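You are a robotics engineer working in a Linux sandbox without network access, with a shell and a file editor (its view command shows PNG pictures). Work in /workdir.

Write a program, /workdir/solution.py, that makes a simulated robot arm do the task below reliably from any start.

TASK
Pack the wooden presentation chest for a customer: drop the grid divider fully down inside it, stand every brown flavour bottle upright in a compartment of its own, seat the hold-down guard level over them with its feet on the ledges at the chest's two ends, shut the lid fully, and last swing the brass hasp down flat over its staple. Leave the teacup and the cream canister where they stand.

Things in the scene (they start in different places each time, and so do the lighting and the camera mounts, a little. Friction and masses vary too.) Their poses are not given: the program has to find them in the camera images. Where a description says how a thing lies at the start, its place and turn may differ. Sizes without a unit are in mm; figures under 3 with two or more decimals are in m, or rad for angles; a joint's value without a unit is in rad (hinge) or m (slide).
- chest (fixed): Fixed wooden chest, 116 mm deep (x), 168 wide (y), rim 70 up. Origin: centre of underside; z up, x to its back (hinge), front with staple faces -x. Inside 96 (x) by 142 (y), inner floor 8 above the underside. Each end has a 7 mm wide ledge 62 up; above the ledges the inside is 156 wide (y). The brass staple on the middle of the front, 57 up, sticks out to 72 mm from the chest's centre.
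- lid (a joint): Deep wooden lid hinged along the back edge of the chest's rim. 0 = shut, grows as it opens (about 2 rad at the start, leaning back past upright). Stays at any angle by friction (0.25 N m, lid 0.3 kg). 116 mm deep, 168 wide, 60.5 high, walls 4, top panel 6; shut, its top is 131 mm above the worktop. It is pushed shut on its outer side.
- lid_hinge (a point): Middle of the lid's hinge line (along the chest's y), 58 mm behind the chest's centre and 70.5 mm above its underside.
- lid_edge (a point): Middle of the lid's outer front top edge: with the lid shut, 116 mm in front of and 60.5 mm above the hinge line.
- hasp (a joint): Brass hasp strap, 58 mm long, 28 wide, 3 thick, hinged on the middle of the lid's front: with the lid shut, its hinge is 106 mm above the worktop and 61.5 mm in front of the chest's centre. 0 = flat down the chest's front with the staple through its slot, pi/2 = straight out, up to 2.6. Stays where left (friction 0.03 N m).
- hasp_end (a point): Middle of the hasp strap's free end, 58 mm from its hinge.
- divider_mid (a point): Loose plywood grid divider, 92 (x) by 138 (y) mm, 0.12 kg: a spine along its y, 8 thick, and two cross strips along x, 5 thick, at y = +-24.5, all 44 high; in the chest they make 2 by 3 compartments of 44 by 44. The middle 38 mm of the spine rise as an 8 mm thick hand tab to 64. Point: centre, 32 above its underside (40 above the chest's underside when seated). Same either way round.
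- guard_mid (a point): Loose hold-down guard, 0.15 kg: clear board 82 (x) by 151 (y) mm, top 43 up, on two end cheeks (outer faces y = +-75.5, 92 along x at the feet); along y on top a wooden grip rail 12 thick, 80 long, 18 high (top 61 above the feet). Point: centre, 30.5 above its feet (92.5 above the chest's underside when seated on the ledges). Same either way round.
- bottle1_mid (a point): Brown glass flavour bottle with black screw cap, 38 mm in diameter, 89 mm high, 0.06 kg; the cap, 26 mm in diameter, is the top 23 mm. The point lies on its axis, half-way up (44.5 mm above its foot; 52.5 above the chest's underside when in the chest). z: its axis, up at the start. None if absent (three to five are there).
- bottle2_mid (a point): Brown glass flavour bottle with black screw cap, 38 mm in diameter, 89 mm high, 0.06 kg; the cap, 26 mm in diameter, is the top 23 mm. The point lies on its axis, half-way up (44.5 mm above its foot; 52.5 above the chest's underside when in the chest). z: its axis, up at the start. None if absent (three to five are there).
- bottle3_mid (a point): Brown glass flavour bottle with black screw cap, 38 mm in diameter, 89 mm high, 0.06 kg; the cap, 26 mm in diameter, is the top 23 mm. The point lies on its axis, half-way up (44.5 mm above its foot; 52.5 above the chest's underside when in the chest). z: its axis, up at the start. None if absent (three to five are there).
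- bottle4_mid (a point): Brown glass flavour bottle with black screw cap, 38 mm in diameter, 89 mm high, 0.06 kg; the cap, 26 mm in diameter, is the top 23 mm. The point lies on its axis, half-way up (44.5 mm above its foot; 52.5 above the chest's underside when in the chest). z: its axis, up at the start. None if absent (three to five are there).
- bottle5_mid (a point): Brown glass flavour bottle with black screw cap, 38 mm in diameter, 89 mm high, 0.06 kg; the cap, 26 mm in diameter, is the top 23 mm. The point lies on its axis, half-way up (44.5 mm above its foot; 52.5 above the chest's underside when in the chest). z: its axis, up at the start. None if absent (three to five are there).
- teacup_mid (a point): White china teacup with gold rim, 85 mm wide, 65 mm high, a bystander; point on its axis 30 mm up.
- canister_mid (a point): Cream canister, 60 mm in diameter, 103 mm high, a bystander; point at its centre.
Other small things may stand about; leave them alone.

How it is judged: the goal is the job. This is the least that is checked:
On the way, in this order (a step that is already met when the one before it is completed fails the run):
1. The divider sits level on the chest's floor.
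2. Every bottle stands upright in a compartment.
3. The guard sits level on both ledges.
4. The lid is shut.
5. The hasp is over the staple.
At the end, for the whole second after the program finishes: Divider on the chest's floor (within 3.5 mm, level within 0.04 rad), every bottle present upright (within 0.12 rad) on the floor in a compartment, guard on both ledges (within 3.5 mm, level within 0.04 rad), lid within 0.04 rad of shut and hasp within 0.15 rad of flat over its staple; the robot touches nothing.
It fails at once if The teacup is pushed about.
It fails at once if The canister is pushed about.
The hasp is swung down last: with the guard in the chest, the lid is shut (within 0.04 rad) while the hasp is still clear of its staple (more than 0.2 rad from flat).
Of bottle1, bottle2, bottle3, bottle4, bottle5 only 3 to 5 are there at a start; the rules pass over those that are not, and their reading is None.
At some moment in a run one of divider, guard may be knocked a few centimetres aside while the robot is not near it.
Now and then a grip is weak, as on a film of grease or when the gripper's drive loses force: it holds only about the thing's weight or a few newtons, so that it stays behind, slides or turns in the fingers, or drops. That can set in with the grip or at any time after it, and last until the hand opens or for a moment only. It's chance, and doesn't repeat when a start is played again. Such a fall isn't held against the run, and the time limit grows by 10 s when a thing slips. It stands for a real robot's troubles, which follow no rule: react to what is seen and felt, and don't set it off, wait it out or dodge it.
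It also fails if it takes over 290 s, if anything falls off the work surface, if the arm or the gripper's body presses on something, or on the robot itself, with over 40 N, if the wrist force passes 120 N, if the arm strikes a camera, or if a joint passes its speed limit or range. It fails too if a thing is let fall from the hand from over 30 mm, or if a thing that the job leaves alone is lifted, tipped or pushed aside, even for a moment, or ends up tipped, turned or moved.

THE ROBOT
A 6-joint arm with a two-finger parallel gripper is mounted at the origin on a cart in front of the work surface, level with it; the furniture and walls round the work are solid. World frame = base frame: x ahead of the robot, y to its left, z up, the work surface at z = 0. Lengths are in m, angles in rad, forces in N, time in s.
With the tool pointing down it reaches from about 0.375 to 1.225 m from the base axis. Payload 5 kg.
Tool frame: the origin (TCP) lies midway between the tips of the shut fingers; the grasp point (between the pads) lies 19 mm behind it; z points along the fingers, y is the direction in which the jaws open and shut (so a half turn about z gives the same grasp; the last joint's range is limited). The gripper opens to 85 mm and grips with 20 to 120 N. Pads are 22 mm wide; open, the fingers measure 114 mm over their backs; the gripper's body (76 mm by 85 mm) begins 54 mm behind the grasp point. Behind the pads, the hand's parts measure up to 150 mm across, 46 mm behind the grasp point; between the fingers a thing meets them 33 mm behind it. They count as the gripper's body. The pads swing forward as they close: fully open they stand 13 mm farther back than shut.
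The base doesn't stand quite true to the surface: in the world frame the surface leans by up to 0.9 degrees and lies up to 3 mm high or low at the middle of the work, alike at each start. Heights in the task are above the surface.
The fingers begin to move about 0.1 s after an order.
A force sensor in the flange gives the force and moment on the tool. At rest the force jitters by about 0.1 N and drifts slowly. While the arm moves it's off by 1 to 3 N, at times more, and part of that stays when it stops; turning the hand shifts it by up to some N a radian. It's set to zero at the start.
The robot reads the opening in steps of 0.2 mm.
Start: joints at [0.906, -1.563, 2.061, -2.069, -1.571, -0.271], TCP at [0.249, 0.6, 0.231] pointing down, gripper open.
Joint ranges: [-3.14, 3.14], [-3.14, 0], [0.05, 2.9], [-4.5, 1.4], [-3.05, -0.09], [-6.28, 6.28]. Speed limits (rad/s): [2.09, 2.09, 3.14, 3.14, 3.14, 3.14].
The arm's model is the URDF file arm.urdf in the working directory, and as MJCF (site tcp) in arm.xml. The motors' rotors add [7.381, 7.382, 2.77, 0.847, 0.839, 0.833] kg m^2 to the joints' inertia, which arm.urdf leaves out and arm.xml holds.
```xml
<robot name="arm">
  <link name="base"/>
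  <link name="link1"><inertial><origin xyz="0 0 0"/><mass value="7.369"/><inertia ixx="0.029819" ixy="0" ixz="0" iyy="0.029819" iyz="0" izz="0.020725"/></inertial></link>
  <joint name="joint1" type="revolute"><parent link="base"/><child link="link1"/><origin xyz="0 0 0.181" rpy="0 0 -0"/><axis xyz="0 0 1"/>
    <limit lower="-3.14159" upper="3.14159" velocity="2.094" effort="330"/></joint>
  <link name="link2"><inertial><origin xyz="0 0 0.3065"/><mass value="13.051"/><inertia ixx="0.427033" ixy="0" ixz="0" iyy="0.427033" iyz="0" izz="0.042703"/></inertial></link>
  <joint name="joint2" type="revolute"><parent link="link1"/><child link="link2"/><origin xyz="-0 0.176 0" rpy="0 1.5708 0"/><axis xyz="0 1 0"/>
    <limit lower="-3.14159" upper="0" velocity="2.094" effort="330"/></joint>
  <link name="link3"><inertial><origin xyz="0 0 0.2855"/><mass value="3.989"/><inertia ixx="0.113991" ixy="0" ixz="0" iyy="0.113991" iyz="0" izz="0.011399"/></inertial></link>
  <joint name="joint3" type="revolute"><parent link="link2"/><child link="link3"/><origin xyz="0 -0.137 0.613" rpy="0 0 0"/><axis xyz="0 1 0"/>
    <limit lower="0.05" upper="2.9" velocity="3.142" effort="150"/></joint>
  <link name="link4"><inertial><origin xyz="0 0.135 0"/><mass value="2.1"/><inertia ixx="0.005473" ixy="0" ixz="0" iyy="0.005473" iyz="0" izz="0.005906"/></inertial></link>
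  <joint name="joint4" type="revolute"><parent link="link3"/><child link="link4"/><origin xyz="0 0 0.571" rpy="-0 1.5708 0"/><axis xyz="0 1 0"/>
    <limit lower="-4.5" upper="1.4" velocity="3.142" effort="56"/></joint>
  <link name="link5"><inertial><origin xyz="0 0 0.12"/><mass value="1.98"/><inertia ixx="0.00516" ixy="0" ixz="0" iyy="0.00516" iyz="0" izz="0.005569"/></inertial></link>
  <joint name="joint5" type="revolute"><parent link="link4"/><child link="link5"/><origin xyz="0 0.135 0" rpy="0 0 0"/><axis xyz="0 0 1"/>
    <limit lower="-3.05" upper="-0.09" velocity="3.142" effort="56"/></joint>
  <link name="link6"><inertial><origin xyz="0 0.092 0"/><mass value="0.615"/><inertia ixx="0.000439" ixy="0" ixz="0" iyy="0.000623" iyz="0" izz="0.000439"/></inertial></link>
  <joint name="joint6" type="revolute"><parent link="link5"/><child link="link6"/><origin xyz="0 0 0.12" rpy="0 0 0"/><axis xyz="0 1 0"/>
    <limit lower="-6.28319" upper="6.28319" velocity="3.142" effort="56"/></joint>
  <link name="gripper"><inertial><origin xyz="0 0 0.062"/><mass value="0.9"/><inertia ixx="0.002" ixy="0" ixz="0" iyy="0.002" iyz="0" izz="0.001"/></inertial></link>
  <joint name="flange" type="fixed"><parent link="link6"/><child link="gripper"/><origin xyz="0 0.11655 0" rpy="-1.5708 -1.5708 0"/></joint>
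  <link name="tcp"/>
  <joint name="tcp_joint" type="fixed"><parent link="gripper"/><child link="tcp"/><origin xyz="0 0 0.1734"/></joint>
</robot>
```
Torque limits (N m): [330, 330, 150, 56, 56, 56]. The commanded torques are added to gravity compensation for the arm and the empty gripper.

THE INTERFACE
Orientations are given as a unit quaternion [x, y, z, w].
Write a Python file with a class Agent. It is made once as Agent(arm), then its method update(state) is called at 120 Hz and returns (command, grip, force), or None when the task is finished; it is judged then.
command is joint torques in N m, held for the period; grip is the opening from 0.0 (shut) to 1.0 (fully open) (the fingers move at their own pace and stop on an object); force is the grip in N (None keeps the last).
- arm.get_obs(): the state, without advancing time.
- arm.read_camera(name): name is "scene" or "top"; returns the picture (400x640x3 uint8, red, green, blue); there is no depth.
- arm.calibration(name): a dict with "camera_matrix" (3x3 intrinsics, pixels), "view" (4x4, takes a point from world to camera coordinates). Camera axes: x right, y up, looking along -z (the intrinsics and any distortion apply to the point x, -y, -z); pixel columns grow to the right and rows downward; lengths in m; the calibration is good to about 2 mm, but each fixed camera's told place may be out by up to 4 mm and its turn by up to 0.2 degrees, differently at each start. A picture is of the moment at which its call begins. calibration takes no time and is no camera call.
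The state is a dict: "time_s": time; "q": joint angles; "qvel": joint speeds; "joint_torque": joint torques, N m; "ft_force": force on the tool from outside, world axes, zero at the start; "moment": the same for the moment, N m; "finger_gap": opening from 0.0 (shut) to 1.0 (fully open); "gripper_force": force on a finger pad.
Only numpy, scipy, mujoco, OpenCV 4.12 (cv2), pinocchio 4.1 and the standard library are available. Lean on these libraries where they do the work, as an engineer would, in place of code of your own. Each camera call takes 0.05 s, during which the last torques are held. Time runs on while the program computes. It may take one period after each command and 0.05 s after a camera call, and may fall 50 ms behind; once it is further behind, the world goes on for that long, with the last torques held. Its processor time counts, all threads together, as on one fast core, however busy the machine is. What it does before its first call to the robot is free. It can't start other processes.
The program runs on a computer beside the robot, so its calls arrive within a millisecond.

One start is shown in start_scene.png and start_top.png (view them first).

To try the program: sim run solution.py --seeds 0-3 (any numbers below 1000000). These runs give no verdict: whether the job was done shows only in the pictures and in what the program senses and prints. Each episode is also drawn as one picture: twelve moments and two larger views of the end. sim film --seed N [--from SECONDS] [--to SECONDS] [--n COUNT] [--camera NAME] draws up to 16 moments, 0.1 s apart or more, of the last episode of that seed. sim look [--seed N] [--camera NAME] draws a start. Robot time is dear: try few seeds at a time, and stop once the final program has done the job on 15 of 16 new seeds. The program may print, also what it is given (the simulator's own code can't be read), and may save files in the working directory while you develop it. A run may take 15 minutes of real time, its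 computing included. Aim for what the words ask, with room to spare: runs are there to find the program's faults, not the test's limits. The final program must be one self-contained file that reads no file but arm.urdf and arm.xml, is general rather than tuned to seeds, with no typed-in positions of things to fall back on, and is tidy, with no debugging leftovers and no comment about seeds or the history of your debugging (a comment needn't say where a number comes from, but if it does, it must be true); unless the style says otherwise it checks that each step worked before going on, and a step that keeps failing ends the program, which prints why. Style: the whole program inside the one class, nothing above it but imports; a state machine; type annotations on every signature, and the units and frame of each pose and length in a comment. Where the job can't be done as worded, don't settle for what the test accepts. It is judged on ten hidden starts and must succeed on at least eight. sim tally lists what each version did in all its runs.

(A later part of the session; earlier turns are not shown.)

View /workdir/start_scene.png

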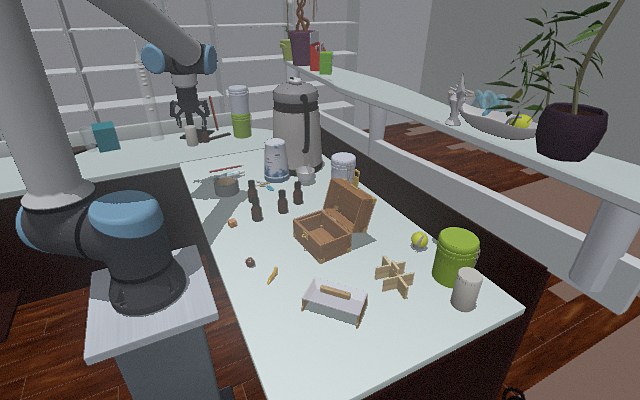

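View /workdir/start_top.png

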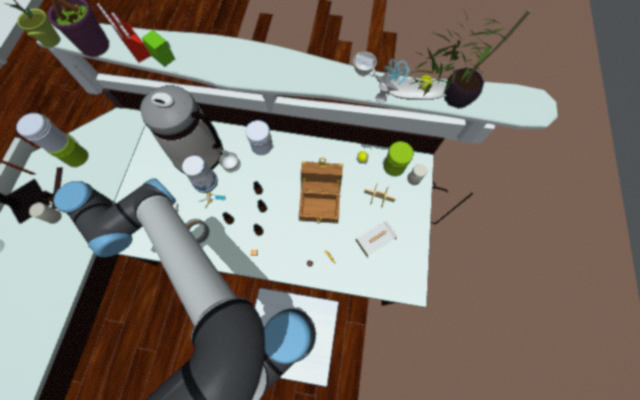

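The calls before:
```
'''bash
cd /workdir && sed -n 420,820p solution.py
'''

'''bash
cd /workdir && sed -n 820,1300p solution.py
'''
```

```text
        yield from self._carry(np.r_[self.hand[:2], self.CARRY_HEIGHT + grasp[2], self.hand[3:]])
        yield from self._carry(self.hand + sidestep)

    def _approach_fitting(self, pose: np.ndarray, above: np.ndarray, opening: float) -> Step:
        """Travels to `above` the divider or guard and checks that it was not knocked from `pose` meanwhile."""
        before, _ = self._fit(self.job, pose, (0, 1, 3), self._hide(self._views()[1:], "chest", self.chest))
        yield from self._travel(above, opening)
        if np.linalg.norm(pose[:2] - self.doubted[:2]) < 0.003:  # a second look from home has confirmed the place
            return
        views = yield from self._look(from_home=False)
        now, quality = self._fit(self.job, before, (0, 1, 3), self._hide(views[1:], "chest", self.chest))
        if quality[0] < 0.5 or np.linalg.norm(now[:2] - before[:2]) > 0.007 or abs(now[3] - before[3]) > 0.1:
            self.doubted = pose
            raise RuntimeError(f"the {self.job} has moved")

    def _grip(self) -> Step:
        """Shuts the jaws and notes the opening (m) at which they stop."""
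        yield from self._set_jaws(0.0)
        self.held_gap = self._gap()

    def _holding(self) -> bool:
        return self.held and self._gap() > self.held_gap - 0.004

    def _grip_firm(self) -> bool:
        return self.sensed["gripper_force"] > 0.6 * self.SQUEEZE

    def _carry(self, pose: np.ndarray, watch_grip: bool = True) -> Step:
        """Moves the hand with its load; with `watch_grip`, stops and fails as soon as the grip is felt to weaken."""
        yield from self._move(pose, self.CARRY_SPEED, watch_grip=watch_grip)
        self.trail.append(self.hand.copy())
        if watch_grip:
            self._require(self._holding(), f"the {self.job} slipped from the fingers")
            self._require(np.allclose(self.hand, pose, atol=0.001), f"the grip on the {self.job} weakened")

    def _put_down(self, pose: np.ndarray) -> Step:
        """Takes the lifted thing to where the hand is at `pose`, sets it on the worktop and lets go."""
        yield from self._carry(np.r_[pose[:2], self.hand[2], pose[3:]])
        yield from self._carry(pose + (0, 0, 0.02, 0, 0, 0), watch_grip=False)
        yield from self._feel(pose - (0, 0, 0.004, 0, 0, 0))
        yield from self._release(0.014)
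        yield from self._move(self._along(self.hand, 0.07), 0.1)

    def _release(self, room: float) -> Step:
        """Opens the jaws by `room` (m)."""
        self.held = False
        yield from self._set_jaws(min(self.held_gap + room, self.STROKE))

    def _seat(self, goal: np.ndarray) -> Step:
        """Takes the lifted thing into the chest, where the hand is at `goal`, lets go and checks that it is seated."""
        thing, goal = self.THINGS[self.job], self._nearest(goal, self.hand)
        height = self.CARRY_HEIGHT + thing["grip"]  # m above the surface, of the TCP
        x, y, _ = self._apply(np.linalg.inv(self._chest_frame()), self.hand[:3])  # m, chest frame
        front = self._front_lane()
        if x > front:
            yield from self._carry(np.r_[self._in_chest(front, y, height)[:3], self.hand[3:]])
        if self.job != "bottle":  # too long to turn above the chest, so it is turned beside it
            beside = self._in_chest(0, np.copysign(0.092 + thing["radius"], y), height)
            yield from self._carry(np.r_[beside[:3], goal[3:]])
        yield from self._carry(np.r_[goal[:2], height, goal[3:]], watch_grip=False)
        felt_seat = False
        if self._holding():
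            yield from self._carry(np.r_[goal[:2], self.RIM + 0.008 + thing["grip"], goal[3:]], watch_grip=False)
            felt_seat = yield from self._insert(goal)
        top = thing["seat"] + thing["top"]  # m, chest z of the seated thing's top
        if self._holding():
            yield from self._release(0.009)
        self.held = False
        yield from self._move(np.r_[goal[:2], max(self.hand[2] + thing["top"] - thing["grip"], top) + 0.01, goal[3:]])
        if felt_seat and self.job == "bottle":
            return
        proud = yield from self._touch_top(top)
        self._require(np.isfinite(proud), f"the {self.job} was lost on the way")
        if abs(proud) > 0.002:  # grip it again, so that it is taken back out
            yield from self._set_jaws(thing["opening"])
            yield from self._feel(goal + (0, 0, proud, 0, 0, 0))
            yield from self._grip()
            self.held = self.held_gap > thing["width"] - 0.004
            raise RuntimeError(f"the {self.job} stands {1000 * proud:.1f} mm too high")

    def _insert(self, goal: np.ndarray) -> Step:
        """Lowers the held thing, trying places nearby if it catches an edge; returns whether it met its seat."""
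        # In mm, hand frame: the jaws centre the thing along y, so x is the less certain.
        offsets = [(0, 0), (2.5, 0), (-2.5, 0), (5, 0), (-5, 0), (0, 2), (0, -2), (3, 2), (-3, 2), (3, -2), (-3, -2)]
        for dx, dy in np.divide(offsets, 1000):
            target = np.r_[self._apply(self._frame(goal), (dx, dy, -0.004)), goal[3:]]
            yield from self._move(np.r_[target[:2], self.hand[2:]], limit=10.0)
            landed = yield from self._feel(target)
            proud = self._tcp()[2] - goal[2]  # m
            if proud < self.THINGS[self.job]["caught"] or not self._holding():
                return landed and self._holding() and self._grip_firm() and abs(proud) < 0.0015
            yield from self._move(self.hand + (0, 0, 0.003, 0, 0, 0))
        raise RuntimeError(f"the {self.job} does not go in")

    def _touch_top(self, top: float) -> Step:
        """Feels down with the shut fingers; returns how far (m) above the height `top` they land, or infinity."""
        yield from self._set_jaws(0.0)
        touched = yield from self._feel(np.r_[self.hand[:2], top - 0.006, self.hand[3:]])
        proud = self._tcp()[2] - top
        yield from self._move(self.hand + (0, 0, 0.006, 0, 0, 0))
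        return proud if touched else np.inf

    def _push_lid(self, final_angle: float) -> Step:
        """Pushes the lid by its outer side, near its edge and clear of the hasp, to `final_angle`.

        A shelf overhangs the back of the worktop, so the hand reaches over the lid low and leaning forward.
        """
        path = []
        start = self.chest[4] + 0.13
        for angle in np.linspace(start, final_angle, 16):
            # The lid's top edge and a point on its top just short of it, in m, chest frame.
            edge, panel = self._apply(self._lid_hinge(angle), ((-0.116, 0, 0.0605), (-0.1, 0, 0.0605)))
            lean = np.interp(angle, (0.8, 1.7), (0.0, 0.18))
            path.append(self._in_chest(max(edge[0], panel[0]) + self.FINGER, self.BESIDE_HASP, panel[2],
                                       np.pi / 2, roll=-lean))
        over = self._in_chest(0.05, self.BESIDE_HASP, 0.213, np.pi / 2)  # above the lid at any angle
        yield from self._travel(over, 0.0)
        yield from self._move(np.r_[path[0][:2], over[2], path[0][3:]])
        yield from self._move(path[0], 0.08, 6.0)
        yield from self._sweep(path, 0.8 + 1.6 * (start - final_angle), 16.0)
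        self.chest[4] = final_angle

    def _back_off(self) -> Step:
        """After a failure: takes a thing that is still held back to where it stood, and draws the hand clear."""
        yield from self._resume()
        yield from self._wait(0.2)
        if self._holding():
            level = self.trail[0][2]  # m above the surface, of the TCP when the thing stood
            with suppress(RuntimeError):
                for pose in reversed(self.trail):
                    if self.hand[2] > level + 0.036:
                        yield from self._move(np.r_[pose[:2], max(pose[2], level + 0.035), pose[3:]], self.CARRY_SPEED)
            with suppress(RuntimeError):
                yield from self._feel(np.r_[self.hand[:2], level - 0.003, self.hand[3:]])
        if self.opening == 0 and self._gap() > 0.003:
            yield from self._release(0.014)
        self.held = False
        with suppress(RuntimeError):
            yield from self._move(self._along(self.hand, 0.05), 0.08, np.inf)

    # ------------------------------------------------------------------ planning

    def _distance_to_chest(self, pose: np.ndarray) -> float:
        """In m, along the surface."""
        return float(np.linalg.norm(pose[:2] - self.chest[:2]))

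    def _lies(self, pose: np.ndarray) -> bool:
        """Whether the thing at `pose` is a bottle on its side."""
        return self.job == "bottle" and pose[4] > 1

    def _front_lane(self) -> float:
        """The chest x (m) in front of which the carried thing may pass and turn without meeting the lid."""
        radius = self.THINGS[self.job]["radius"]
        return 0.052 - radius if self.chest[4] > np.pi / 2 else -max(radius, 0.07)

    def _jaws(self, pose: np.ndarray) -> tuple[float, float]:
        """The thickness gripped and the opening on the way in (m), for the thing at `pose`."""
        thing = self.THINGS[self.job]
        return (self.GLASS, self.GLASS + 0.018) if self._lies(pose) else (thing["width"], thing["opening"])

    def _grasps(self, pose: np.ndarray, unusual: bool) -> list[np.ndarray]:
        """Hand poses on a thing, best first. The `unusual` ones serve to move it but not to pack it."""
        thing = self.THINGS[self.job]
        if self._lies(pose):
            return [np.r_[pose[:2], 0.008, pose[3], 0, 0]]  # fingertips 8 mm above the surface
        if self.job == "bottle":
            turns = sorted(np.linspace(-np.pi, np.pi, 24, endpoint=False), key=abs)
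            attitudes = [(self.chest[3] + turn, 0.0) for turn in turns if abs(turn) < 1.6]
            if unusual:  # leaning, but not away from the robot, where the shelf is
                attitudes += [(yaw, lean) for lean in (0.2, 0.35) for yaw in np.linspace(np.pi / 2, 3 * np.pi / 2, 13)]
            return [self._along(np.r_[pose[:2], thing["grip"] + 0.01, yaw, lean, 0], -0.01) for yaw, lean in attitudes]
        shifts = (0.0, 0.014, -0.014, 0.026, -0.026) if unusual and self.job == "guard" else (0.0,)  # m, along the rail
        return [self._pose(self._frame(pose) @ self._frame((0, shift, thing["grip"], np.pi / 2, 0, 0))) for shift in shifts]

    def _turn_to_front(self, bottle: np.ndarray) -> float:
        """The turn that points a lying bottle's cap to the space before the chest, which is free of tall things."""
        x, y = self._in_chest(-0.06, 0, 0)[:2] - bottle[:2]  # m, surface frame
        return (np.arctan2(y, x) - bottle[3] + np.pi) % (2 * np.pi) - np.pi

    def _stand_up_plan(self, bottle: np.ndarray) -> tuple[np.ndarray, np.ndarray] | None:
        """The hand's poses on a lying bottle and on the same bottle upright, both leaning towards its cap's side."""
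        grasp = self._along(np.r_[bottle[:4], np.pi / 4, 0], -0.008)
        upright = self._along(np.r_[bottle[:2], self.THINGS["bottle"]["origin"], bottle[3], np.pi / 4, 0], -0.008)
        joints = self._solve(self._nearest(grasp, self.hand), self.joints)
        if abs(self._turn_to_front(bottle)) > 0.45 or joints is None or joints[2] > 2.8:
            return None
        return (grasp, upright) if self._room(grasp, self._obstacles(bottle), self._jaws(bottle)[1]) > self.MIN_ROOM else None

    def _ways_round_lid(self, pose: np.ndarray) -> tuple[np.ndarray, np.ndarray]:
        """Changes of pose that slide a thing from under the lid and, once it is lifted, out from behind it."""
        to_chest = np.linalg.inv(self._chest_frame())
        lid = self._part_points("lid", self._lid_hinge(self.chest[4]))
        back, half_width = lid[:, 0].max() + 0.004, lid[:, 1].max() + 0.004  # m, chest frame
        x, y, _ = self._apply(to_chest, self._thing_points(pose)).T  # m, chest frame
        side = np.sign(y.mean())
        behind = (x > 0.058) & (side * y < half_width + 0.006)
        under = behind & (x < back) & (side * y < half_width)
        slide, sidestep = np.zeros(3), np.zeros(3)  # m, chest frame
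        if under.any():
            backwards, outwards = back - x[under].min(), half_width - (side * y[under]).min()
            slide[:2] = (backwards, 0) if backwards < outwards else (0, side * outwards)
        if behind.any():
            sidestep[1] = side * (half_width + 0.006 - (side * y[behind]).min()) - slide[1]
        return np.r_[slide @ to_chest[:3, :3], 0, 0, 0], np.r_[sidestep @ to_chest[:3, :3], 0, 0, 0]

    def _clear_spot(self, pose: np.ndarray) -> np.ndarray:
        """A bare place on the worktop for the thing at `pose`, beside the chest: (x, y) in m, surface frame."""
        views, radius = self._views(), self.THINGS[self.job]["radius"]
        for guard in self._find("guard", views):  # its clear board would pass for worktop
            views = self._hide(views, "guard", guard)
        top = views[0]
        even = cv2.morphologyEx(top["light"], cv2.MORPH_GRADIENT, np.ones((3, 3))) < 0.15
        bare = (top["light"] > 0.5) & (np.abs(top["warm"]) < 0.08) & even & (top["free"] > 0)
        plan = self._plan(top, bare.astype(np.uint8), 0.0)
        room = self.CELL * cv2.distanceTransform(plan, cv2.DIST_L2, 5).ravel()  # m, round each place
        columns, rows = np.meshgrid(*map(np.arange, self._plan_size()))
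        places = self.AREA[0] + self.CELL * np.c_[columns.ravel(), rows.ravel()]  # m, surface frame
        behind, aside = ((places - self.chest[:2]) @ self._chest_frame()[:2, :2]).T  # m, chest frame
        reach, aside = np.linalg.norm(places, axis=1), np.abs(aside)  # m from the base, and from the chest's middle
        allowed = (aside > max(0.16, 0.1 + radius)) & (aside < 0.38) & (reach > 0.42) & (reach < 0.67)
        if self._lies(pose):  # the hand will lean from there towards the chest's front
            allowed &= (aside > 0.24) & (behind < 0.04) & (reach > 0.46)
        merit = np.minimum(room, max(0.08, radius + 0.02)) - 0.04 * np.linalg.norm(places - pose[:2], axis=1)
        best = np.argmax(np.where(allowed, merit, -np.inf))
        self._require(room[best] > max(0.045, radius), f"there is no clear place for the {self.job}")
        return places[best]

    def _part_points(self, part: str, frame: np.ndarray) -> np.ndarray:
        """Points that fill a part, in m, surface frame."""
        grids = [np.meshgrid(*(np.linspace(box[i], box[i + 1], int((box[i + 1] - box[i]) / 10) + 2) for i in (0, 2, 4)))
                 for box in self.BOXES[part]]
        return self._apply(frame, np.vstack([np.reshape(grid, (3, -1)).T for grid in grids]) / 1000)

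    def _chest_points(self, chest: np.ndarray) -> np.ndarray:
        """Points on the chest, its lid and its hasp, in m, surface frame."""
        return np.vstack([self._part_points(part, frame) for part, frame in self._chest_parts(chest)])

    def _thing_points(self, pose: np.ndarray) -> np.ndarray:
        """Points on the thing at `pose`, in m, surface frame."""
        if self.job == "bottle":
            return self._apply(self._frame(pose), np.vstack(self._bottle_points()))
        return self._part_points(self.job, self._frame(pose))

    def _obstacles(self, target: np.ndarray) -> np.ndarray:
        """Points on the chest and on the other things of the kind of `target`, in m, surface frame."""
        others = [pose for pose in self.loose if pose is not target]
        if self.job == "bottle":
            middle = self.FLOOR + self.THINGS["bottle"]["origin"]  # m, chest z
            others += [self._in_chest(*self.COMPARTMENTS[index], middle) for index in self.filled]
        return np.vstack([self._chest_points(self.chest)] + [self._thing_points(pose) for pose in others])

    def _room(self, hand: np.ndarray, points: np.ndarray, opening: float) -> float:
        """The distance (m) from obstacle `points` to the hand at a pose, and to the way it comes in."""
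        # Pads, links, knuckles, body and wrist as prisms: half sizes x and y, corner radius, lower end (m, hand frame).
        prisms = np.array([(self.PAD, opening / 2 + self.FINGER, 0, 0), (0.02, opening / 2 + 0.032, 0, 0.038),
                           (0.014, 0.07, 0, 0.06), (0.018, 0.023, 0.02, 0.073), (0, 0, 0.055, 0.173)])
        local = self._apply(np.linalg.inv(self._frame(hand)), points)[:, None]
        aside = np.linalg.norm(np.maximum(np.abs(local[..., :2]) - prisms[:, :2], 0), axis=-1) - prisms[:, 2]
        return float(np.maximum(aside, prisms[:, 3] - local[..., 2]).min())

    def _best_grasp(self, pose: np.ndarray, points: np.ndarray, unusual: bool = False) -> tuple[np.ndarray, float]:
        """The first grasp on a thing with ample room among obstacle `points`, or else the roomiest; and its room (m)."""
        best, most = pose, -np.inf
        for grasp in self._grasps(pose, unusual):
            room = self._room(grasp, points, self._jaws(pose)[1])
            if room > most:
                best, most = grasp, room
            if most > 0.014:
                break
        return best, most

    # ------------------------------------------------------------------ motion

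    def _torques(self) -> np.ndarray:
        """Computed-torque servo on the joint reference."""
        if self.coasting:
            return np.zeros(6)
        error = self.joints - self.rates * self.PERIOD - self.sensed["q"]
        rate_error = self.rates - self.accelerations * self.PERIOD / 2 - self.sensed["qvel"]
        self.data.qpos[:], self.data.qvel[:] = self.sensed["q"], self.rates
        self.data.qacc[:] = self.accelerations + self.BANDWIDTH * (self.BANDWIDTH * error + 1.7 * rate_error)
        mujoco.mj_inverse(self.model, self.data)
        return self.data.qfrc_inverse + self.data.qfrc_constraint

    def _kinematics(self, joints: np.ndarray) -> tuple[np.ndarray, np.ndarray]:
        """The hand's frame, and its Jacobian in the base frame."""
        self.data.qpos[:] = joints
        mujoco.mj_kinematics(self.model, self.data)
        mujoco.mj_comPos(self.model, self.data)
        jacobian, frame = np.zeros((6, 6)), np.eye(4)
        mujoco.mj_jacSite(self.model, self.data, jacobian[:3], jacobian[3:], 0)
        frame[:3] = np.c_[self.data.site_xmat[0].reshape(3, 3) * (1, -1, -1), self.data.site_xpos[0]]
        return np.linalg.solve(self.surface, frame), jacobian

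    def _solve(self, pose: np.ndarray, joints: np.ndarray) -> np.ndarray | None:
        """Joint angles near `joints` for a hand pose, or None if it is out of range."""
        goal = self._frame(pose)
        for _ in range(30):
            frame, jacobian = self._kinematics(joints)
            error = np.array([goal[:3, 3] - frame[:3, 3], cv2.Rodrigues(goal[:3, :3] @ frame[:3, :3].T)[0][:, 0]])
            step = np.linalg.solve(jacobian, (error @ self.surface[:3, :3].T).ravel())
            joints = joints + step * min(1.0, 0.4 / (np.abs(step).max() + 1e-9))
            if np.abs(step).max() < 1e-4:
                low, high = self.model.jnt_range.T
                return joints if np.all((joints > low + 0.03) & (joints < high - 0.03)) else None
        return None

    def _tcp(self) -> np.ndarray:
        """Where the TCP is, in m, surface frame."""
        return self._kinematics(self.sensed["q"])[0][:3, 3]

    def _gap(self) -> float:
        """The jaws' opening in m."""
        return self.sensed["finger_gap"] * self.STROKE

    def _wait(self, duration: float) -> Step:
        for _ in range(round(duration / self.PERIOD)):
            yield

    def _set_jaws(self, opening: float) -> Step:
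        """Orders an opening (m) and waits until the fingers have stopped."""
        self.opening = opening
        yield from self._wait(0.15)
        for _ in range(20):
            before = self._gap()
            yield from self._wait(0.08)
            if abs(self._gap() - before) < 0.0003:
                break

    def _pause(self) -> Step:
        """Lets the arm come to rest and leaves it to its gravity compensation, so that the program may think."""
        yield from self._wait(0.15)
        self.coasting = True
        yield

    def _stop(self) -> None:
        """Holds the arm where it is."""
        self.joints, self.rates, self.accelerations = np.array(self.sensed["q"]), np.zeros(6), np.zeros(6)
        self.hand = self._nearest(self._pose(self._kinematics(self.joints)[0]), self.hand)

    def _resume(self) -> Step:
        """Takes hold of the arm again after a pause."""
        if self.coasting:
            yield
            self.coasting = False
            self._stop()

    def _follow(self, path: Sequence[np.ndarray], duration: float, limit: float,
                steady: bool = False, watch_grip: bool = False) -> Step:
        """Moves the hand through evenly spaced poses, smoothly or at a `steady` speed.

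        Stops and returns True if the force changes by `limit` (N). With `watch_grip`, brakes if the grip weakens.
        """
        curve = CubicSpline(np.linspace(0, 1, len(path)), path)
        # Reach and joint speeds are checked beforehand, about every 50 mm or quarter of a radian.
        knots = np.linspace(0, 1, max(len(path), 2 + int(np.abs((path[-1] - path[0]) * (20, 20, 20, 4, 4, 4)).max())))
        joints = [self.joints]
        for pose in curve(knots[1:]):
            joints.append(self._solve(pose, joints[-1]))
            self._require(joints[-1] is not None, "a place is out of reach")
        duration = max(duration, 1.9 * (np.abs(np.diff(joints, axis=0)) / self.JOINT_SPEED).max() / knots[1])
        time = np.linspace(0, duration, int(duration / self.PERIOD) + 2)[1:]
        speed = np.minimum(np.minimum(time, duration - time) / 0.1, 1) if steady else (time * (duration - time)) ** 2
        bias, progress, pace = self.force.copy(), 0.0, 1.0
        for advance in speed / speed.sum():
            if np.linalg.norm(self.force - bias) > limit:
                self._stop()
                return True
            if limit >= self.BUMP:  # on fast moves the sensor's zero wanders
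                bias += 0.03 * (self.force - bias)
            if pace < 1 or (watch_grip and not self._grip_firm()):
                pace -= self.PERIOD / 0.15
            progress += advance * max(pace, 0)
            pose = curve(progress)
            joints = self._solve(pose, self.joints)
            if joints is None:
                self._stop()
                raise RuntimeError("a place is out of reach")
            rates = (joints - self.joints) / self.PERIOD
            self.accelerations = (rates - self.rates) / self.PERIOD
            self.hand, self.joints, self.rates = pose, joints, rates
            yield
            if pace <= 0:
                break
        self.rates, self.accelerations = np.zeros(6), np.zeros(6)
        return False

    def _sweep(self, path: Sequence[np.ndarray], duration: float, limit: float, watch_grip: bool = False) -> Step:
        """Follows a path that starts at the hand's pose and should meet less than `limit` (N)."""
        poses = [self.hand]
        for pose in path[1:]:
            poses.append(pose if self.held else self._nearest(pose, poses[-1]))
        bumped = yield from self._follow(poses, duration, limit, watch_grip=watch_grip)
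        self._require(not bumped, "the hand met resistance")

    def _move(self, pose: np.ndarray, speed: float = 0.25, limit: float = BUMP, watch_grip: bool = False) -> Step:
        """Moves the hand straight to a pose at a mean `speed` (m/s)."""
        yield from self._resume()
        change = (pose if self.held else self._nearest(pose, self.hand)) - self.hand
        distance, turn = np.linalg.norm(change[:3]), np.linalg.norm(change[3:])
        if distance + turn > 1e-4:
            duration = max(distance / speed, 2 * np.sqrt(distance), np.sqrt(turn), 0.15)
```

```text
            duration = max(distance / speed, 2 * np.sqrt(distance), np.sqrt(turn), 0.15)
            yield from self._sweep([self.hand, pose], duration, limit, watch_grip)

    def _feel(self, pose: np.ndarray, speed: float = 0.022, limit: float = 4.0) -> Step:
        """Creeps towards a pose at `speed` (m/s); returns whether it was stopped by a force of `limit` (N)."""
        yield from self._resume()
        yield from self._wait(0.08)
        duration = np.linalg.norm(pose[:3] - self.hand[:3]) / speed + 0.1
        return (yield from self._follow([self.hand, self._nearest(pose, self.hand)], duration, limit, steady=True))

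    def _travel(self, pose: np.ndarray, opening: float | None = None) -> Step:
        """Takes the empty hand up, across upright, and down to a pose, setting the jaws' `opening` (m) on the way."""
        yield from self._move(np.r_[self.hand[:2], self.TRAVEL_HEIGHT, self.hand[3:]], 0.3)
        if opening is not None:
            self.opening = opening
        start, end = self.hand, self._nearest(pose, self.hand)
        if abs(end[3]) > 2.6:  # keeps the last joint well inside its range
            end = self._nearest(pose, np.zeros(6))
        path = np.linspace(start, np.r_[end[:2], start[2], end[3], 0, 0], 12)
        bearing = np.linspace(np.arctan2(start[1], start[0]), np.arctan2(end[1], end[0]), 12)
        radius = np.linspace(np.hypot(*start[:2]), np.hypot(*end[:2]), 12)  # m from the base
        bow = radius.mean() - max(np.hypot(*path[:, :2].mean(axis=0)), 0.48)  # m: near straight, but clear of the base
        radius -= max(bow, 0) * np.sin(np.linspace(0, np.pi, 12))
        path[:, 0], path[:, 1] = radius * np.cos(bearing), radius * np.sin(bearing)
        yield from self._sweep(path, 0.4 + 1.6 * np.sqrt(np.linalg.norm(end[:2] - start[:2])), self.BUMP)
        yield from self._move(pose)

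    # ------------------------------------------------------------------ geometry

    @staticmethod
    def _frame(pose: Sequence[float]) -> np.ndarray:
        """The 4x4 matrix of a pose (m, rad)."""
        frame = np.eye(4)
        frame[:3, :3], frame[:3, 3] = Rotation.from_euler("ZYX", pose[3:]).as_matrix(), pose[:3]
        return frame

    @staticmethod
    def _pose(frame: np.ndarray) -> np.ndarray:
        """The pose (m, rad) of a 4x4 matrix."""
        return np.r_[frame[:3, 3], Rotation.from_matrix(frame[:3, :3]).as_euler("ZYX")]

    @staticmethod
    def _apply(matrix: np.ndarray, points: Sequence[Any]) -> np.ndarray:
        return np.asarray(points) @ matrix[:3, :3].T + matrix[:3, 3]

    @staticmethod
    def _nearest(pose: np.ndarray, other: np.ndarray) -> np.ndarray:
        """The same grasp as hand pose `pose`, given half turns to bring its yaw nearest to that of `other`."""
        halves = round((other[3] - pose[3]) / np.pi)
        return np.r_[pose[:3], pose[3] + halves * np.pi, pose[4:] * (-1.0) ** halves]

    def _along(self, pose: np.ndarray, distance: float) -> np.ndarray:
        """A hand pose drawn back along the fingers by `distance` (m)."""
        return pose + np.r_[distance * self._frame(pose)[:3, 2], 0, 0, 0]

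    def _chest_frame(self) -> np.ndarray:
        """The chest's frame in the surface frame (m)."""
        return self._frame((*self.chest[:4], 0, 0))

    def _in_chest(self, x: float, y: float, z: float,
                  yaw: float = 0.0, pitch: float = 0.0, roll: float = 0.0) -> np.ndarray:
        """The pose of a place (m) and turn given in the chest frame."""
        return np.r_[self._apply(self._chest_frame(), (x, y, z)), self.chest[3] + yaw, pitch, roll]

    def _lid_hinge(self, angle: float) -> np.ndarray:
        """The lid's frame in the chest frame (m)."""
        return self._frame((0.058, 0, 0.0705, 0, angle, 0))

    def _hasp_hinge(self, angle: float) -> np.ndarray:
        """The hasp's frame in the lid's frame (m)."""
        return self._frame((-0.1195, 0, 0.0355, 0, angle, 0))

    def _chest_parts(self, chest: np.ndarray) -> list[tuple[str, np.ndarray]]:
        """The chest's parts and their frames, far to near for a camera in front."""
        body = self._frame((*chest[:4], 0, 0))
        lid = body @ self._lid_hinge(chest[4])
        moving = [("lid", lid), ("hasp", lid @ self._hasp_hinge(chest[5]))]
        return moving + [("chest", body)] if chest[4] > np.pi / 2 else [("chest", body)] + moving

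    def _bottle_points(self) -> list[np.ndarray]:
        """Points on the glass and on the cap, in m, bottle's frame."""
        angles = np.linspace(0, 2 * np.pi, 20, endpoint=False)
        return [np.vstack([np.c_[r * np.cos(angles), r * np.sin(angles), np.full(20, z - 44.5)] for r, z in rings]) / 1000
                for rings in self.BOTTLE_RINGS]

    # ------------------------------------------------------------------ vision: pictures

    def _look(self, from_home: bool = True) -> Step:
        """Takes pictures and returns the views, top camera first."""
        if from_home and np.linalg.norm(self.hand[:2] - self.home[:2]) > 0.02:
            yield from self._travel(np.r_[self.home[:2], self.TRAVEL_HEIGHT, self.hand[3], 0, 0])
        yield from self._resume()
        yield from self._pause()
        self.pictures = {name: self.arm.read_camera(name) for name in self.BLUR}
        return self._views()

    def _views(self) -> list[View]:
        """The latest pictures as maps of what matters, each with its projection from the surface frame to pixels."""
        views = []
        for name, picture in self.pictures.items():
            calibration = self.arm.calibration(name)
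            intrinsics = np.array(calibration["camera_matrix"])
            intrinsics[:2, 2] += self.pixel_shift[name]
            to_camera = calibration["view"] @ self.surface
            view = {"matrix": intrinsics @ np.diag([1.0, -1.0, -1.0]) @ to_camera[:3],
                    "eye": np.linalg.inv(to_camera)[:3, 3],  # m, surface frame
                    "blur": self.BLUR[name]}
            samples = self._plan(view, picture, 0.0)[::4, ::4].reshape(-1, 3)
            level = samples.min(axis=1)
            white = np.median(samples[level >= np.percentile(level, 65)], axis=0)  # the lit worktop
            red, green, blue = cv2.split((picture / white).astype(np.float32))
            views.append(view | {
                "light": green,
                "red": red,
                "warm": red - blue,  # grey shadows leave this unchanged
                "wood": np.clip((red - blue - 0.03) / 0.1, 0, 1) * np.clip((red - green) / 0.03, 0, 1),
                "dark": np.clip(cv2.morphologyEx(green, cv2.MORPH_BLACKHAT, np.ones((15, 15))) / 0.5, 0, 1)
                * np.clip((0.7 - green) / 0.3, 0, 1),  # dark patches no wider than a bottle
                "free": np.ones_like(green),  # 0 where a known thing is in the way
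            })
        return views

    def _project(self, view: View, points: np.ndarray) -> np.ndarray:
        """The pixels of points given in m, surface frame."""
        pixels = self._apply(view["matrix"], points)
        return pixels[..., :2] / pixels[..., 2:]

    def _plan_matrix(self, view: View, height: float) -> np.ndarray:
        """The homography from the plan view at `height` (m above the surface) to the picture."""
        return view["matrix"] @ [[self.CELL, 0, self.AREA[0, 0]], [0, self.CELL, self.AREA[0, 1]], [0, 0, height], [0, 0, 1]]

    def _plan(self, view: View, image: np.ndarray, height: float) -> np.ndarray:
        """An image resampled on the level plane at `height` (m above the surface)."""
        return cv2.warpPerspective(image, self._plan_matrix(view, height), self._plan_size(),
                                   flags=cv2.INTER_LINEAR | cv2.WARP_INVERSE_MAP)

    def _plan_size(self) -> np.ndarray:
        return np.round((self.AREA[1] - self.AREA[0]) / self.CELL).astype(int)

    @staticmethod
    def _crop(image: np.ndarray, corner: np.ndarray, size: np.ndarray) -> np.ndarray:
        return cv2.warpAffine(image, np.c_[np.eye(2), -corner], size, flags=cv2.INTER_NEAREST)

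    # ------------------------------------------------------------------ vision: drawing the models

    def _far_to_near(self, boxes: list[tuple], eye: np.ndarray) -> list[tuple]:
        """Sorts boxes for painting by splitting them along planes that cut none; `eye` is in mm in their frame."""
        for axis in range(3):
            for cut in {box[2 * axis + 1] for box in boxes}:
                low = [box for box in boxes if box[2 * axis + 1] <= cut]
                high = [box for box in boxes if box[2 * axis] >= cut]
                if high and len(low) + len(high) == len(boxes):
                    far, near = (low, high) if eye[axis] > cut else (high, low)
                    return self._far_to_near(far, eye) + self._far_to_near(near, eye)
        return boxes

    def _box_faces(self, part: str, frame: np.ndarray, view: View) -> Faces:
        """The faces of a part that are turned to the camera."""
        eye = 1000 * (view["eye"] - frame[:3, 3]) @ frame[:3, :3]  # mm, the part's frame
        quads, labels = [], []
        for box in self._far_to_near(self.BOXES[part], eye):
            for axis, side in np.ndindex(3, 2):
                if (eye[axis] - box[2 * axis + side]) * (side - 0.5) > 0:
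                    corners = ((side, 0, 0), (side, 0, 1), (side, 1, 1), (side, 1, 0))
                    quads.append([[box[2 * k + corner[k - axis]] for k in range(3)] for corner in corners])
                    labels.append(1 + 3 * box[6] + axis)
        return list(zip(self._project(view, self._apply(frame, np.array(quads) / 1000)), labels))

    def _faces(self, kind: str, pose: np.ndarray, view: View) -> Faces:
        """What a camera would see of a thing at `pose`."""
        if kind == "bottle":
            outlines = [self._project(view, self._apply(self._frame(pose), points)) for points in self._bottle_points()]
            return [(cv2.convexHull(pixels.astype(np.float32))[:, 0], 1) for pixels in outlines]
        parts = self._chest_parts(pose) if kind == "chest" else [(kind, self._frame(pose))]
        return [face for part, frame in parts for face in self._box_faces(part, frame, view)]

    @staticmethod
    def _bounds(faces: Faces) -> tuple[np.ndarray, np.ndarray]:
        """Corner and size, in pixels, of a window round some faces."""
        points = np.vstack([polygon for polygon, _ in faces])
        corner = np.floor(points.min(axis=0)).astype(int) - 6
        return corner, np.ceil(points.max(axis=0)).astype(int) + 6 - corner

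    @staticmethod
    def _paint(faces: Faces, shades: np.ndarray, corner: np.ndarray, size: Sequence[int], fine: int = 1) -> np.ndarray:
        """Paints faces in a window of the picture, with `fine` dots to a pixel."""
        canvas = np.zeros((size[1] * fine, size[0] * fine), np.float32)
        for polygon, label in faces:
            points = np.round(((polygon - corner + 0.5) * fine - 0.5) * 16).astype(np.int32)
            cv2.fillConvexPoly(canvas, points, float(shades[label]), cv2.LINE_8, 4)
        return canvas

    def _render(self, faces: Faces, shades: np.ndarray, corner: np.ndarray, size: np.ndarray, view: View) -> np.ndarray:
        """Paints faces as the camera would show them."""
        sharp = cv2.resize(self._paint(faces, shades, corner, size, 4), size, interpolation=cv2.INTER_AREA)
        return cv2.GaussianBlur(sharp, (0, 0), view["blur"])

    def _hide(self, views: list[View], kind: str, pose: np.ndarray) -> list[View]:
        """The views with a known thing masked out."""
        covers = [self._paint(self._faces(kind, pose, view), np.ones(self.LABELS), np.zeros(2), view["free"].shape[::-1])
                  for view in views]
        return [view | {"free": view["free"] * (1 - cv2.dilate(cover, np.ones((3, 3))))} for view, cover in zip(views, covers)]

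    # ------------------------------------------------------------------ vision: finding and fitting

    def _search(self, kind: str, guesses: list[np.ndarray], views: list[View]) -> list[tuple[float, np.ndarray]]:
        """Slides a thing's outline, in each guessed attitude, over the area; returns (score, pose), best first."""
        height = 0.05  # m above the surface, of the plan views
        plans = [(view | {"matrix": np.linalg.solve(self._plan_matrix(view, height), view["matrix"])},
                  self._plan(view, view["dark" if kind == "bottle" else "wood"] * view["free"], height)) for view in views]
        extent = self._plan_size()
        tiles = np.ceil(extent / 80).astype(int)  # the outline changes with perspective: one drawing for each tile
        span = np.ceil(extent / tiles / 2).astype(int)
        peaks = []
        for tile in np.ndindex(*tiles):
            centre = (2 * np.array(tile) + 1) * span
            scores = np.zeros((len(guesses), *(2 * span[::-1] + 1)), np.float32)
            for guess, score in zip(guesses, scores):
                for flat, image in plans:
                    faces = self._faces(kind, np.r_[self.AREA[0] + centre * self.CELL, guess[2:]], flat)
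                    corner, size = self._bounds(faces)
                    inside = self._paint(faces, self.OPAQUE, corner, size)
                    ring = cv2.dilate(inside, np.ones((9, 9))) - cv2.dilate(inside, np.ones((3, 3)))
                    window = self._crop(image, corner - span, size + 2 * span)
                    score += cv2.matchTemplate(window, inside / inside.sum() - ring / ring.sum(), cv2.TM_CCORR) / len(plans)
            best = scores.max(axis=0)
            for row, column in np.argwhere((best >= cv2.dilate(best, np.ones((9, 9)))) & (best > 0.2)):
                place = self.AREA[0] + (centre - span + (column, row)) * self.CELL
                peaks.append(np.r_[best[row, column], place, guesses[scores[:, row, column].argmax()][2:]])
        found = []
        for peak in sorted(peaks, key=tuple, reverse=True):
            if all(np.linalg.norm(peak[1:3] - pose[:2]) > 0.03 for _, pose in found):
                found.append((peak[0], peak[1:]))
        return found

    def _linearise(self, kind: str, pose: np.ndarray, free: list[int], view: View) -> tuple[np.ndarray, np.ndarray, float]:
        """Compares a drawing of a thing with a picture.

        The faces' shades are fitted and the background is carried in from round the outline. Returns the
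        weighted Jacobian and residual for the `free` entries of the pose, and the share of the contrast explained.
        """
        feature, plain, noise = ("light", 1.0, 0.06) if kind == "bottle" else ("warm", 0.0, 0.03)
        faces = self._faces(kind, pose, view)
        window = self._bounds(faces)
        labels = sorted({label for _, label in faces})
        layers = np.dstack([self._render(faces, np.eye(self.LABELS)[label], *window, view) for label in labels])
        cover = layers.sum(axis=-1)
        image, seen = self._crop(view[feature], *window), self._crop(view["free"], *window)
        spread = cv2.dilate(cover, np.ones((3, 3)))
        outside, near = (spread < 0.25) * seen, (spread > 0.1) & (seen > 0.5)
        if (cover * seen).sum() < 0.2 * cover.sum():
            return np.zeros((0, len(free))), np.zeros(0), np.nan
        ground = (cv2.GaussianBlur(image * outside, (0, 0), 1.3) + 1e-4 * plain) / (cv2.GaussianBlur(outside, (0, 0), 1.3) + 1e-4)
        basis, target = layers[near], (image - (1 - cover) * ground)[near]
        shades = np.zeros(self.LABELS)
        shades[labels] = np.linalg.solve(basis.T @ basis + 0.1 * np.eye(len(labels)), basis.T @ target + 0.02)
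        columns = []
        for step in np.diag((0.001, 0.001, 0.001, 0.02, 0.02, 0.03))[free]:  # m and rad
            ahead, behind = (self._render(moved, shades, *window, view)
                             - ground * self._render(moved, np.ones(self.LABELS), *window, view)
                             for moved in (self._faces(kind, pose + step, view), self._faces(kind, pose - step, view)))
            columns.append((ahead - behind)[near] / (2 * step.sum()))
        residual = target - basis @ shades[labels]
        weight = 1 / np.hypot(noise, residual / 2)
        jacobian, basis = np.transpose(columns) * weight[:, None], basis * weight[:, None]
        jacobian -= basis @ np.linalg.lstsq(basis, jacobian)[0]
        return jacobian, residual * weight, 1 - np.sum(residual ** 2) / np.sum((image - ground)[near] ** 2)

    def _fit(self, kind: str, pose: np.ndarray, free: Sequence[int], views: list[View],
             rounds: int = 8) -> tuple[np.ndarray, np.ndarray]:
        """Refines the `free` entries of a pose; returns it and its quality in each view (NaN where it is hidden)."""
        pose, free = pose.copy(), list(free)
        stride = np.array([0.004, 0.004, 0.004, 0.08, 0.08, 0.2])[free]  # m and rad, the longest step
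        for _ in range(rounds):
            jacobians, residuals, quality = zip(*(self._linearise(kind, pose, free, view) for view in views))
            jacobian, residual = np.vstack(jacobians), np.concatenate(residuals)
            step = np.linalg.solve(jacobian.T @ jacobian + np.diag(4 / stride ** 2), jacobian.T @ residual)
            pose[free] += np.clip(step, -stride, stride)
            if np.all(np.abs(step) < 0.03 * stride):
                break
        return pose, np.array(quality)

    def _read_hinges(self, views: list[View]) -> None:
        """Measures the angles of the lid and the hasp, wherever in their ranges they are."""
        for index in (4, 5):
            poses = np.tile(self.chest, (27, 1))
            poses[:, index] = np.linspace(0, 2.6, 27)
            scores = np.zeros(27)
            for view in views:
                for row, pose in enumerate(poses):
                    faces = self._faces("chest", pose, view)
                    window = self._bounds(faces)
                    scores[row] += np.sum(self._paint(faces, np.ones(self.LABELS), *window) * (self._crop(view["wood"], *window) - 0.4))
            self.chest, _ = self._fit("chest", poses[scores.argmax()], (index,), views, 4)

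    def _likeness(self, kind: str, pose: np.ndarray, views: list[View]) -> np.ndarray:
        """For each view, how well a thing's outline correlates with the picture (NaN where it is hidden)."""
        likeness = np.full(len(views), np.nan)
        for index, view in enumerate(views):
            faces = self._faces(kind, pose, view)
            window = self._bounds(faces)
            cover = self._render(faces, self.OPAQUE, *window, view)
            image = -self._crop(view["light"], *window) if kind == "bottle" else self._crop(view["wood"], *window)
            seen = self._crop(view["free"], *window) > 0.5
            core, near = seen & (cover > 0.5), seen & (cv2.dilate(cover, np.ones((3, 3))) > 0.06)
            if core.sum() > 0.25 * cover.sum():
                right_colour = np.median(image[core]) > -0.65 and np.ptp(image[near]) > 0.1
                likeness[index] = np.corrcoef(image[near], cover[near])[0, 1] if right_colour else 0.0
        return likeness

    def _find(self, kind: str, views: list[View]) -> list[np.ndarray]:
        """The poses of the things of a kind that are still to be packed."""
        outside = self._hide(views, "chest", self.chest)
        if kind == "bottle":
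            return self._find_bottles(outside)
        found = self._find_fitting(kind, outside, 0.0)
        if not found and self.astray and kind == self.job:
            found = self._find_fitting(kind, [self._pale_wood(view) for view in views], self.RIM)
        return found

    def _pale_wood(self, view: View) -> View:
        """A view in which only wood that is paler than the chest's counts as wood."""
        green, red = (cv2.GaussianBlur(view[name], (0, 0), 0.6) for name in ("light", "red"))
        paleness = green / np.maximum(red, 0.05)
        chest = (self._hide([view], "chest", self.chest)[0]["free"] == 0) & (view["wood"] > 0.5)
        pale = view["wood"] * np.clip((paleness - np.percentile(paleness[chest], 40) - 0.035) / 0.07, 0, 1)
        return view | {"wood": pale, "warm": 0.25 * pale}

    def _find_fitting(self, kind: str, views: list[View], level: float) -> list[np.ndarray]:
        """The pose of the divider or the guard, if it is seen standing at height `level` (m) or leaning after a fall."""
        found = self._search(kind, [np.array([0, 0, level, yaw, 0, 0]) for yaw in np.arange(16) * np.pi / 16], views)
        best, most = [], 0.45 if level else 0.55
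        for _, guess in found[:6 if level else 3]:
            poses = [self._fit(kind, guess, (0, 1, 3), views)[0]]
            if self.upset:
                leaning, _ = self._fit(kind, poses[0] + (0, 0, 0.01, 0, 0, 0), range(6), views, 14)
                if leaning[2] > 0 and (level or np.linalg.norm(leaning[4:]) > 0.08):
                    poses.append(leaning)
            for pose in poses:
                likeness = np.nan_to_num(self._likeness(kind, pose, views), nan=0.4).mean()
                if likeness > most + (0.05 if pose[4:].any() else 0.0):
                    best, most = [pose], likeness
        return best

    def _find_bottles(self, views: list[View]) -> list[np.ndarray]:
        """The poses of the bottles that are seen. After a fall some may lie."""
        upright = np.array([0, 0, self.THINGS["bottle"]["origin"], 0, 0, 0])
        guesses = [pose for _, pose in self._search("bottle", [upright], views[:1])[:14]]
        if self.upset:
            lying = [np.array([0, 0, self.GLASS / 2, yaw, np.pi / 2, 0]) for yaw in np.arange(12) * np.pi / 6]
            for _, pose in self._search("bottle", lying, views[:1])[:10]:
                guesses += [pose, pose + (0, 0, 0, np.pi, 0, 0)]
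        scored = []
        for guess in guesses:
            pose, _ = self._fit("bottle", guess, (0, 1, 3) if guess[4] else (0, 1), views, 5)
            likeness = np.nan_to_num(self._likeness("bottle", pose, views), nan=0.55) @ (0.7, 0.3)  # top, scene
            if likeness > (0.76 if guess[4] else 0.69):
                scored.append(np.r_[likeness, pose])
        bottles = []
        for entry in sorted(scored, key=tuple, reverse=True):
            pixel = self._project(views[0], entry[1:4])
            if all(np.linalg.norm(pixel - self._project(views[0], other[:3])) > 7 for other in bottles):
                bottles.append(entry[1:])
        refined = []
        for pose in bottles:
            clear = views
            for other in bottles:
                clear = clear if other is pose else self._hide(clear, "bottle", other)
            refined.append(self._fit("bottle", pose, (0, 1, 3) if pose[4] else (0, 1), clear)[0])
        return refined
```

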